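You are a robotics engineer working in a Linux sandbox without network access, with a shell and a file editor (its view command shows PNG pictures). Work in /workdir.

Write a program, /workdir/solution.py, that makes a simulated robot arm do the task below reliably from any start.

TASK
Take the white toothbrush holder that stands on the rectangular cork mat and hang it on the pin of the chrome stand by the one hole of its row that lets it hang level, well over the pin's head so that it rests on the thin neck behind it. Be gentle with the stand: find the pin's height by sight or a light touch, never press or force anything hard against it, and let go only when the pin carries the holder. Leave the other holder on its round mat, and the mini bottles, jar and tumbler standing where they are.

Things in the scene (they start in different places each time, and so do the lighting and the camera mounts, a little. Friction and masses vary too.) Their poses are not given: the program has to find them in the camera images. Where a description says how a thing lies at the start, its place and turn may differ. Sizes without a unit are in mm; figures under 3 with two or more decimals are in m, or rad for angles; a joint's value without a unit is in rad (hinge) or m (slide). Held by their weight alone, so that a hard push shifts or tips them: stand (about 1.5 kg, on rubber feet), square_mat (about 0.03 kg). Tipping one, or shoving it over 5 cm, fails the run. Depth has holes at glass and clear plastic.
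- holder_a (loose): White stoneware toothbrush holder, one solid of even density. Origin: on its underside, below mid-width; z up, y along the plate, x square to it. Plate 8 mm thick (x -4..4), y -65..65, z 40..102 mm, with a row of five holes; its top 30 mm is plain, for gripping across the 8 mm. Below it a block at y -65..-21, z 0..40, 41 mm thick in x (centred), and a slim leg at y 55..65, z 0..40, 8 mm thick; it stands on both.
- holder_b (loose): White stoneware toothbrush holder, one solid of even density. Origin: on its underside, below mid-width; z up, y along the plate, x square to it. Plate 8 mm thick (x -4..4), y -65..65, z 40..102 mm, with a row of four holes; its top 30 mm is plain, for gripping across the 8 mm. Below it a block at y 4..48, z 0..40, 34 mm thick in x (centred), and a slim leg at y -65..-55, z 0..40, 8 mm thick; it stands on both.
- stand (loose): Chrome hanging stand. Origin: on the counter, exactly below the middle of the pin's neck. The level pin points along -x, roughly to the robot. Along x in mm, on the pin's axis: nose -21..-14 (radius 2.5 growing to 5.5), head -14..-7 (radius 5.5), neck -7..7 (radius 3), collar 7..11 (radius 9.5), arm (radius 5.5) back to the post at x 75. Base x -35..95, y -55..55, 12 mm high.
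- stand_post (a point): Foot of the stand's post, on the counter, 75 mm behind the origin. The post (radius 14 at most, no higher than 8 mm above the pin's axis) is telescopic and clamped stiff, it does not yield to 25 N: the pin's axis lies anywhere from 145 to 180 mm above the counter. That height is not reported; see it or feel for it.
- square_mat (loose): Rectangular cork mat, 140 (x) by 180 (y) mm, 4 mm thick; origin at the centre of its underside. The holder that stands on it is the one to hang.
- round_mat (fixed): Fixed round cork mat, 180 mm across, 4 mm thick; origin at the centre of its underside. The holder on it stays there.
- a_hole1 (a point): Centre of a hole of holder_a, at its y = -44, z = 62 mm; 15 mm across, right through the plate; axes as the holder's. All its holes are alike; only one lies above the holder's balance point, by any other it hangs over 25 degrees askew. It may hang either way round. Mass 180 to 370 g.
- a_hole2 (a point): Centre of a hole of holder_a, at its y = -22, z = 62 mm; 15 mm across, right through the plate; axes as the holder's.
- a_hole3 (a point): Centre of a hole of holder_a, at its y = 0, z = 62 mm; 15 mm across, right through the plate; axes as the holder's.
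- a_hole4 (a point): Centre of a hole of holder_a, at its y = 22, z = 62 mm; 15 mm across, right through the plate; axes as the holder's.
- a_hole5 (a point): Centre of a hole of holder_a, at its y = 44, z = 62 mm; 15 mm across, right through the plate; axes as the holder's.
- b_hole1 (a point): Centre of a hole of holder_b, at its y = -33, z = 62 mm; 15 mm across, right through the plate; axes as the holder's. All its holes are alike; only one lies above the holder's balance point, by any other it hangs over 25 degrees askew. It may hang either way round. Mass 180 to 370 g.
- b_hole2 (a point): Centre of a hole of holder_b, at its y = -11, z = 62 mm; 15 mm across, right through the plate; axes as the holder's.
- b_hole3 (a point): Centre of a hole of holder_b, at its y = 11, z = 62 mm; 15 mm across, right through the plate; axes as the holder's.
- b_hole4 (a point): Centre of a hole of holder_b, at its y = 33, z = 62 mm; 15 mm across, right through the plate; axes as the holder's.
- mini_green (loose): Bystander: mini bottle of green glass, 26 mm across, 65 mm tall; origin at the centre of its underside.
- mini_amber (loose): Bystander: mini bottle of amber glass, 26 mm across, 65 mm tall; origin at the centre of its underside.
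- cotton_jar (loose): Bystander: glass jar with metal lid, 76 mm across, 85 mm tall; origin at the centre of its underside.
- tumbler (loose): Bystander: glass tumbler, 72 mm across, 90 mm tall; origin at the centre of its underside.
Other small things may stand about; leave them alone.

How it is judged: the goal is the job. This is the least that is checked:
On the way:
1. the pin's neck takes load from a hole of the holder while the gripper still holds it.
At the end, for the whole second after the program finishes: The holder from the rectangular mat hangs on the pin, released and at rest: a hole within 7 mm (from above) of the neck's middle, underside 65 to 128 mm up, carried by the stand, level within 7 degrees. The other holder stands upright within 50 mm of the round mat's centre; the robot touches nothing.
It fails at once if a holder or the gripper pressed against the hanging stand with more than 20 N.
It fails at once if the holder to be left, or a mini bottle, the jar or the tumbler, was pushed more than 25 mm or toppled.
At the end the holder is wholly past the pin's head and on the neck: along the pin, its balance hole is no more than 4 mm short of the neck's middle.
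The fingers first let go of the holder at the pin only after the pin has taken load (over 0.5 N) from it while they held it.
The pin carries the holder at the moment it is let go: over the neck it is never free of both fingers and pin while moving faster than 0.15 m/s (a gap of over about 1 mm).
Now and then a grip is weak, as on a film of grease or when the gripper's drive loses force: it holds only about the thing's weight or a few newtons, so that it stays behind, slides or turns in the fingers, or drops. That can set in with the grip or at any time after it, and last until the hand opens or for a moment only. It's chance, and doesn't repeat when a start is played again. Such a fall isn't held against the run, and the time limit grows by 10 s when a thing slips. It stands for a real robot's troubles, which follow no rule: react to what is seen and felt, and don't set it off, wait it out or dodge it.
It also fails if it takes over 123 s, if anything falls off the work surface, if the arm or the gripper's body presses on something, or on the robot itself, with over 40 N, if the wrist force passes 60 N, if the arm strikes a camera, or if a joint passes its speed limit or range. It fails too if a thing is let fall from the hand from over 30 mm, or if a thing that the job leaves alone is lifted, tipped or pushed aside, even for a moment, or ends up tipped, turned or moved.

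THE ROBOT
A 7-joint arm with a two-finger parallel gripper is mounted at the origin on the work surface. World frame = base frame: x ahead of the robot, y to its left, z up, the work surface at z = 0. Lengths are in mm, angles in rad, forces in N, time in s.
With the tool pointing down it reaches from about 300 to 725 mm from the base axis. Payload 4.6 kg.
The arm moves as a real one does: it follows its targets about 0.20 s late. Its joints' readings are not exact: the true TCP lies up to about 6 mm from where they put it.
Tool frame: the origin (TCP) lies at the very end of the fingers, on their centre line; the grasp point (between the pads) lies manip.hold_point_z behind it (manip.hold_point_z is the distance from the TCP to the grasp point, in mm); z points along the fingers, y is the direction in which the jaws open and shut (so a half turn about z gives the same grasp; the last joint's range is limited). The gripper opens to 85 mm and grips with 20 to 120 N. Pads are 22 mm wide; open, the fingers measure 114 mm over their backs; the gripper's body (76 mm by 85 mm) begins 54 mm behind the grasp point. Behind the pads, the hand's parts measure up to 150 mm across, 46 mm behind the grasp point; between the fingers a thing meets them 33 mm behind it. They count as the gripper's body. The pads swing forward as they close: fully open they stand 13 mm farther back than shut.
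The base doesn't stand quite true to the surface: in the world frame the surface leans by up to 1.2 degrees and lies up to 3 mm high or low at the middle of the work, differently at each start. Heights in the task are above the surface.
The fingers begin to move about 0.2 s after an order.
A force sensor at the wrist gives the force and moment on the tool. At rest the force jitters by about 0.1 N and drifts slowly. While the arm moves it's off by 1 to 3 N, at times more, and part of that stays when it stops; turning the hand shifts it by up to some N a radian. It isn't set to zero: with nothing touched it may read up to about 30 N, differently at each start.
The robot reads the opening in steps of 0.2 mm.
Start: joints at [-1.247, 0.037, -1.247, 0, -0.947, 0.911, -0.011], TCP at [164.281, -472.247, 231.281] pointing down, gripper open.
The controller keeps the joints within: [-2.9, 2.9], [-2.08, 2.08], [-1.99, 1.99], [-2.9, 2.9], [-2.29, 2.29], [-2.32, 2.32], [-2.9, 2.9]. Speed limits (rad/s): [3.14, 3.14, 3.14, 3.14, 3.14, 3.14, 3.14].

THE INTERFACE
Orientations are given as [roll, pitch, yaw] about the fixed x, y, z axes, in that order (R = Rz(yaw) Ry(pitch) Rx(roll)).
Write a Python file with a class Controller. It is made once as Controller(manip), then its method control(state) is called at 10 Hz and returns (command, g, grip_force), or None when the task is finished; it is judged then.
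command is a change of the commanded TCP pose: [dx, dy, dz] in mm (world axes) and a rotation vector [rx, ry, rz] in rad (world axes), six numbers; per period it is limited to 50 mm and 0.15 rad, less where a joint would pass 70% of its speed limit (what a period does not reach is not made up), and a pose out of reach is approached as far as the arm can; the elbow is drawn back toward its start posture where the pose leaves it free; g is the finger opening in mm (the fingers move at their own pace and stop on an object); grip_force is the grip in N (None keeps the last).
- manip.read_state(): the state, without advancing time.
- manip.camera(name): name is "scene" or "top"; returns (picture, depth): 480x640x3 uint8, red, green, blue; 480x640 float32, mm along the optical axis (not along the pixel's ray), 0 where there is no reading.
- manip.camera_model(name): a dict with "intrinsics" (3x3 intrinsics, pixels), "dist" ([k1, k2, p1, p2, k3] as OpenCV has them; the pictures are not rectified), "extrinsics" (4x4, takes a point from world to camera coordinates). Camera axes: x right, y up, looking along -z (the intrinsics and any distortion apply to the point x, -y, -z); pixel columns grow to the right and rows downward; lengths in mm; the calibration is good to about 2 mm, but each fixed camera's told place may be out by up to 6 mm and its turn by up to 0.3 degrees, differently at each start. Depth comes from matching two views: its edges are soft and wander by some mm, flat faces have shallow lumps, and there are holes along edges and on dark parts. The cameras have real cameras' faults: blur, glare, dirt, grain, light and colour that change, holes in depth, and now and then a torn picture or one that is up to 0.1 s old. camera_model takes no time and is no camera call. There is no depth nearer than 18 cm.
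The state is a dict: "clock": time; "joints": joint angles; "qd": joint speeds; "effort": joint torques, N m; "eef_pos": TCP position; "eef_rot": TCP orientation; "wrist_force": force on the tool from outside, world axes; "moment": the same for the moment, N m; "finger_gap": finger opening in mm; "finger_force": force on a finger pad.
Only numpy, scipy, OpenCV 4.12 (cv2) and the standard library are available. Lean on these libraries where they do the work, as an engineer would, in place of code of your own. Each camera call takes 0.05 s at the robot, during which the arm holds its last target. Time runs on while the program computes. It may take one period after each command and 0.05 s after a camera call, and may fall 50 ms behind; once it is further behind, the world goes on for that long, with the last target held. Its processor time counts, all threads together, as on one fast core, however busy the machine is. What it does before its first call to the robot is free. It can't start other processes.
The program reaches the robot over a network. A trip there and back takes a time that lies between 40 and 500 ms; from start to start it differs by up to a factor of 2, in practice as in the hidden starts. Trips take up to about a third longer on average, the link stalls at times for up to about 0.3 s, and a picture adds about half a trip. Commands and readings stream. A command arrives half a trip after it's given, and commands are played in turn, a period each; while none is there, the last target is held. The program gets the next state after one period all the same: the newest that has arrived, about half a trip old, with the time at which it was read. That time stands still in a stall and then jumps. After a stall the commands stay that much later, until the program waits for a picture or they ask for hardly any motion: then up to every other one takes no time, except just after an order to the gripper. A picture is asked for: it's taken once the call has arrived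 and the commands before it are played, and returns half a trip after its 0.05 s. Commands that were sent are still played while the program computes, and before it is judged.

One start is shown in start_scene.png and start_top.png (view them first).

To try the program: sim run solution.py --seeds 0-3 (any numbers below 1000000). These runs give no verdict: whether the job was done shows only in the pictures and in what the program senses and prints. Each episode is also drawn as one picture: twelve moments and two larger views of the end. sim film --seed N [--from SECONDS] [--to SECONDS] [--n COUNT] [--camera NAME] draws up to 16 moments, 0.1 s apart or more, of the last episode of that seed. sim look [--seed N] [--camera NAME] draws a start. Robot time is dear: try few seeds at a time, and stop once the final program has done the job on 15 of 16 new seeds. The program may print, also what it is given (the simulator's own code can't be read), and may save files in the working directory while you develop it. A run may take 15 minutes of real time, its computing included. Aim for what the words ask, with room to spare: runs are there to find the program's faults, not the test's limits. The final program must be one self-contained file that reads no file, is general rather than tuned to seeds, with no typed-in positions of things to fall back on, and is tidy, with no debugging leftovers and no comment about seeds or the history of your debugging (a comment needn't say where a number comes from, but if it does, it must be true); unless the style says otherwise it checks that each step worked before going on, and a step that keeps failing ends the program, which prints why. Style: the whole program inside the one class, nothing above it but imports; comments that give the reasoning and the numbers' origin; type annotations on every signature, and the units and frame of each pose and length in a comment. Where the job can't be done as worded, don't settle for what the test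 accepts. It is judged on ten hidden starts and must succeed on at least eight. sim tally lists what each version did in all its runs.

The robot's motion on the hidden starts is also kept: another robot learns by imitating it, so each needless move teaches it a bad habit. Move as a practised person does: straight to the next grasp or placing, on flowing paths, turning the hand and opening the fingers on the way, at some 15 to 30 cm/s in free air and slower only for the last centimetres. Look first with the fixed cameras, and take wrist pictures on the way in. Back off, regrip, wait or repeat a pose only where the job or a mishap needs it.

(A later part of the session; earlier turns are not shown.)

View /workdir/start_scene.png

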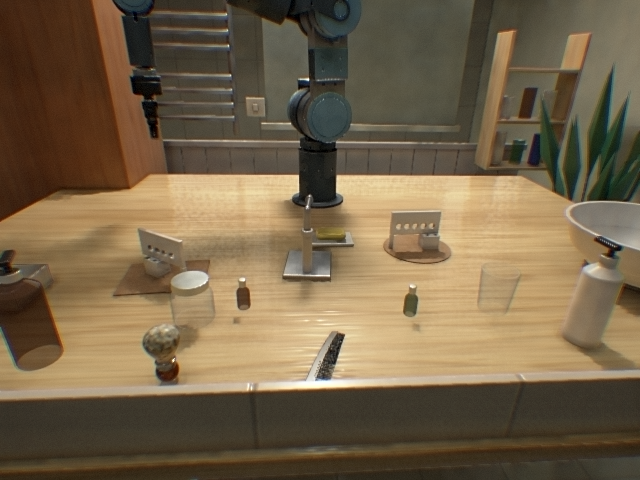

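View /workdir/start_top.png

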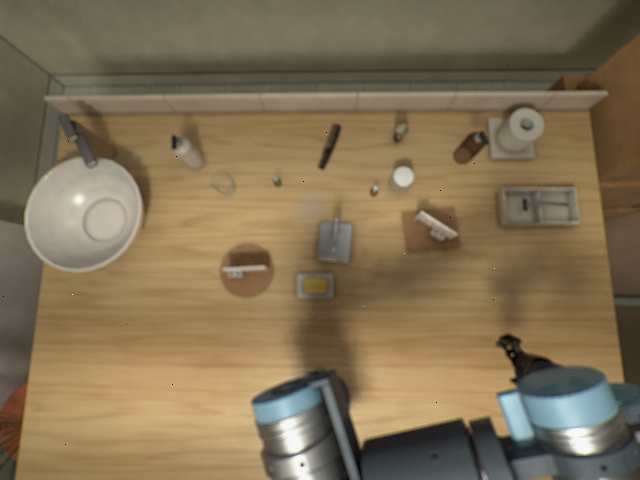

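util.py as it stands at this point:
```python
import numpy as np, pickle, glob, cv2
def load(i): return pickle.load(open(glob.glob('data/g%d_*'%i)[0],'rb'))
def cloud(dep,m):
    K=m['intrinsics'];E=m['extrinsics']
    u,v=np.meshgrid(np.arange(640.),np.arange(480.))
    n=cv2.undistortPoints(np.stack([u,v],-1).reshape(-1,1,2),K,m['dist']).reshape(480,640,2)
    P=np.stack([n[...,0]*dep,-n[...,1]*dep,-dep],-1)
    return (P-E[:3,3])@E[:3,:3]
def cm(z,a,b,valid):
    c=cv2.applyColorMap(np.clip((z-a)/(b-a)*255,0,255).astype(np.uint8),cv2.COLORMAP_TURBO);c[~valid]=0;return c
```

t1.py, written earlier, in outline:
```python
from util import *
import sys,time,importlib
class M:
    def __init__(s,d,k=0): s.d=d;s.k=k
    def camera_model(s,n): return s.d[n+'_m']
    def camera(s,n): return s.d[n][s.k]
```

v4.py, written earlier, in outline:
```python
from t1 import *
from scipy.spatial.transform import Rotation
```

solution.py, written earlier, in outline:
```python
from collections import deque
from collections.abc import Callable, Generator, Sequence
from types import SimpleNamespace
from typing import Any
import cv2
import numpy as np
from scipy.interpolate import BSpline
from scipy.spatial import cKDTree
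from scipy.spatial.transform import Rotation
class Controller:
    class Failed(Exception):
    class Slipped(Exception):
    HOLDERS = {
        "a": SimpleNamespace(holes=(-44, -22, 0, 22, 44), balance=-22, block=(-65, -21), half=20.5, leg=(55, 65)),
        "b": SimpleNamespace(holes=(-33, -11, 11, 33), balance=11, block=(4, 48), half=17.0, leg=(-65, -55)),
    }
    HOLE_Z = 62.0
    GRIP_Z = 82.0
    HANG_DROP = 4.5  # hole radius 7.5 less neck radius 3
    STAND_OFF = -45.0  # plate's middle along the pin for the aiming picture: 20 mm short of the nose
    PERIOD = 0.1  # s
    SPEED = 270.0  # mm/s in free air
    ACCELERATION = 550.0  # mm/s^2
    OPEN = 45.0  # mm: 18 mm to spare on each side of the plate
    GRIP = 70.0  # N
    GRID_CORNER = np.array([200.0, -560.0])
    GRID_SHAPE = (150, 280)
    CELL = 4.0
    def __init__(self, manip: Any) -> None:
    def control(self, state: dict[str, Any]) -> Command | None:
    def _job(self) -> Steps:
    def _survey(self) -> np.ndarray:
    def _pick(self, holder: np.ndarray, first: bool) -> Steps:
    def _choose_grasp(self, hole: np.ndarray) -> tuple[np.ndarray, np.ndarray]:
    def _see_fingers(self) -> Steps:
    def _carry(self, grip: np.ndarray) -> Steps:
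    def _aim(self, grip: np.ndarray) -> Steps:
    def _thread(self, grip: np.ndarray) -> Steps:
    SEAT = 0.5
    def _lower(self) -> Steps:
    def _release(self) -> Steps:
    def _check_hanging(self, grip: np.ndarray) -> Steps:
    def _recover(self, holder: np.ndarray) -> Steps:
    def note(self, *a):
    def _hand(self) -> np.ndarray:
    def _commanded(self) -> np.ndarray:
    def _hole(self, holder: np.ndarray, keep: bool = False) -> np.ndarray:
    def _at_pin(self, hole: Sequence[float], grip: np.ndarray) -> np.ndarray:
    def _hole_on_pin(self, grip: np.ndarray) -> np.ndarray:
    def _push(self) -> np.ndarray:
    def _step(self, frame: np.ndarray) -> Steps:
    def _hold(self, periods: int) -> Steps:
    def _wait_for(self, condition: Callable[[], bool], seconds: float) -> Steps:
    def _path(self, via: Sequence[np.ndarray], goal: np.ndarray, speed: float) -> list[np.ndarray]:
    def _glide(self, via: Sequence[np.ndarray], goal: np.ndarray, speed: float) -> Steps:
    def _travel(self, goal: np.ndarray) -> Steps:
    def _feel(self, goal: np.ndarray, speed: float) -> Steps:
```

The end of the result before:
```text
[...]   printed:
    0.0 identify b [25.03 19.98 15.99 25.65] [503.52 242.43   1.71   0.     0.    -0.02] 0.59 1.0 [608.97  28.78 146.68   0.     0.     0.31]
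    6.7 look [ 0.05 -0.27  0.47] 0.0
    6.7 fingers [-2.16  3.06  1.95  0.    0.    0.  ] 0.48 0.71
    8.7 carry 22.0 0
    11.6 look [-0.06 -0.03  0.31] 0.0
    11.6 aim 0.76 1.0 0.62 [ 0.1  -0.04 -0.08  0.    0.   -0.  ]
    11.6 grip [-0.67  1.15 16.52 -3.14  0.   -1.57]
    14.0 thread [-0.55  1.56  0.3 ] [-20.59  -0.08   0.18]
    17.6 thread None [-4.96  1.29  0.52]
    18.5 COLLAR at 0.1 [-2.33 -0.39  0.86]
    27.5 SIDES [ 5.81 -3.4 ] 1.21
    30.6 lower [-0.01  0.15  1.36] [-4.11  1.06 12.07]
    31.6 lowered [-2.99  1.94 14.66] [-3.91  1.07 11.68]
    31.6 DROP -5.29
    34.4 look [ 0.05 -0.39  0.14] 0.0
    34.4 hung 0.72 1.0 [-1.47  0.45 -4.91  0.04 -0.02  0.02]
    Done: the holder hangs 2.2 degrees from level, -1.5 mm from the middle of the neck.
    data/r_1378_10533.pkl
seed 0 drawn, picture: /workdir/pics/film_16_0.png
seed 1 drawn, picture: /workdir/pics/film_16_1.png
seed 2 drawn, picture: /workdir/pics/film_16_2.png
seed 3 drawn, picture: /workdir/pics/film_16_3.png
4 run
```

View /workdir/pics/film_16_3.png

```bash
cd /workdir; export OMP_NUM_THREADS=1 OPENBLAS_NUM_THREADS=1; cat > rp.py <<'E'
from util import *
from t1 import overlay
import solution,os
np.set_printoptions(precision=2,suppress=True,linewidth=200)
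class M2:
    def __init__(s,d):s.d=d
    def camera_model(s,n):return s.d['cams'][n]
    def camera(s,n):return s.cur
def rec(f,cls=solution.Controller):
    d=pickle.load(open(f,'rb'));c=cls(M2(d))
    for n in c.cameras:c.cameras[n].frame=d['camframe'][n]
    c.world,c.stand,c.kind,c.other=d['world'],d['stand'],d['kind'],d['other'];c.d=d
    return c
def view(c,p):
    c.manip.cur=p[2];c.state=c.d['log'][min(p[4]+1,len(c.d['log'])-1)][1];return c._picture(p[1])
def files(): return sorted(glob.glob('data/r_*'),key=os.path.getmtime)
E
cat > t4.py <<'E'
from rp import *
from v4 import plot
t=[];pl=[]
for f in files():
    c=rec(f);p=[p for p in c.d['pics'] if p[0]=='_pick'][0];v=view(c,p);g=c._pose(c._hand())
    r=c._fit(v,c._finger_model(g),g,[6,7,7,0,0,0],9);print(f,r.pose-g,r.support,r.solid);t.append(overlay(c,p[2][0],20,20,10));pl.append(plot(c.d['log'],1640,300))
cv2.imwrite('pics/a.png',np.vstack([np.hstack(t)]+pl))
E
python3 t4.py
```

View /workdir/pics/a.png

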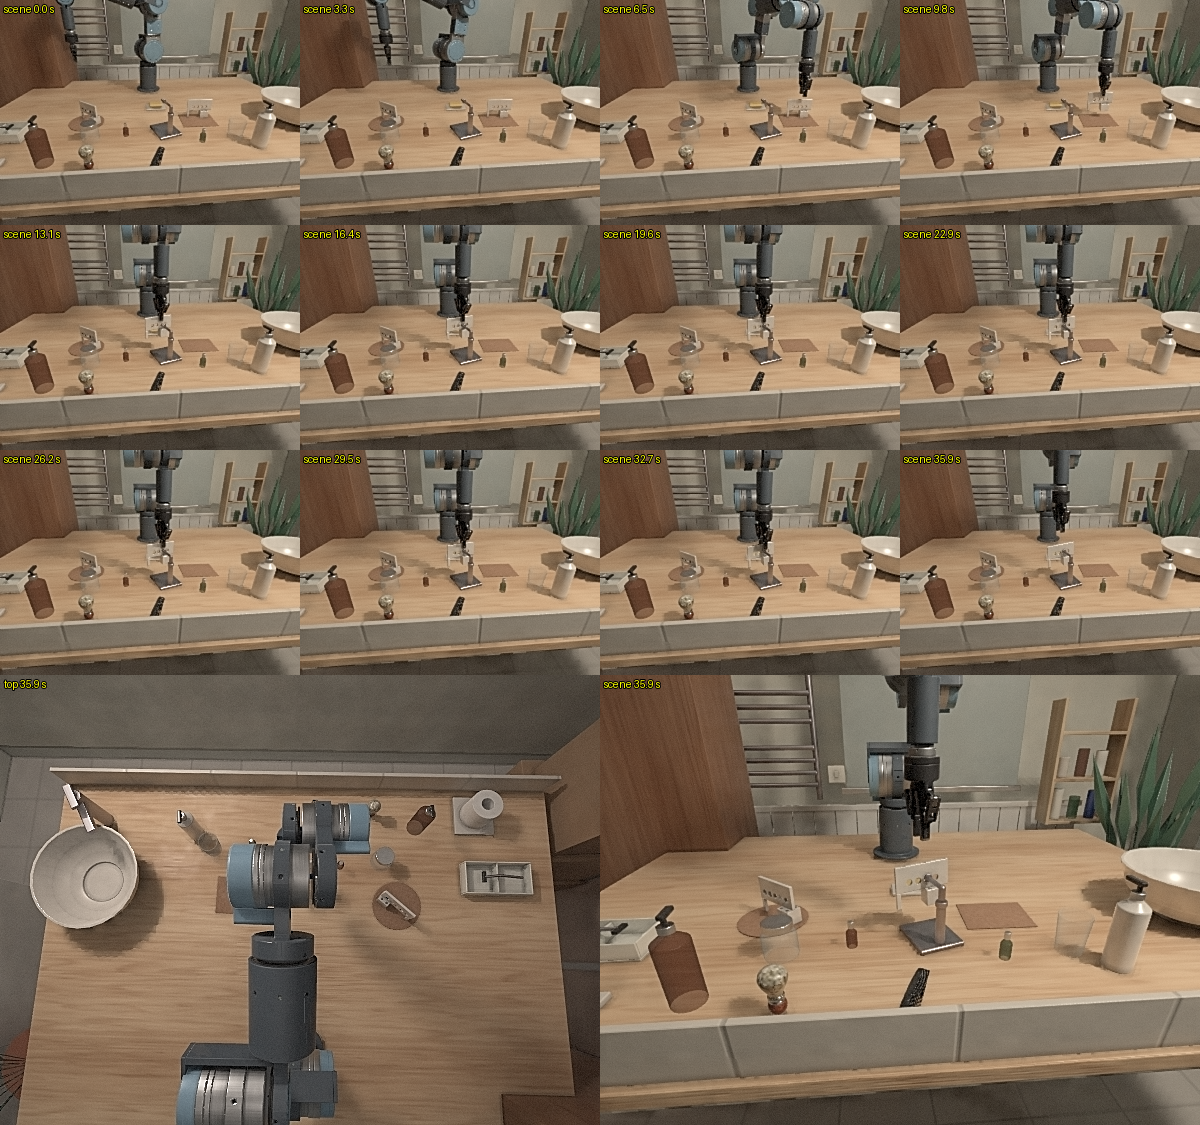

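```text
Traceback (most recent call last):
  File "/workdir/t4.py", line 5, in <module>
    c=rec(f);p=[p for p in c.d['pics'] if p[0]=='_pick'][0];v=view(c,p);g=c._pose(c._hand())
               ~~~~~~~~~~~~~~~~~~~~~~~~~~~~~~~~~~~~~~~~~^^^
IndexError: list index out of range
```

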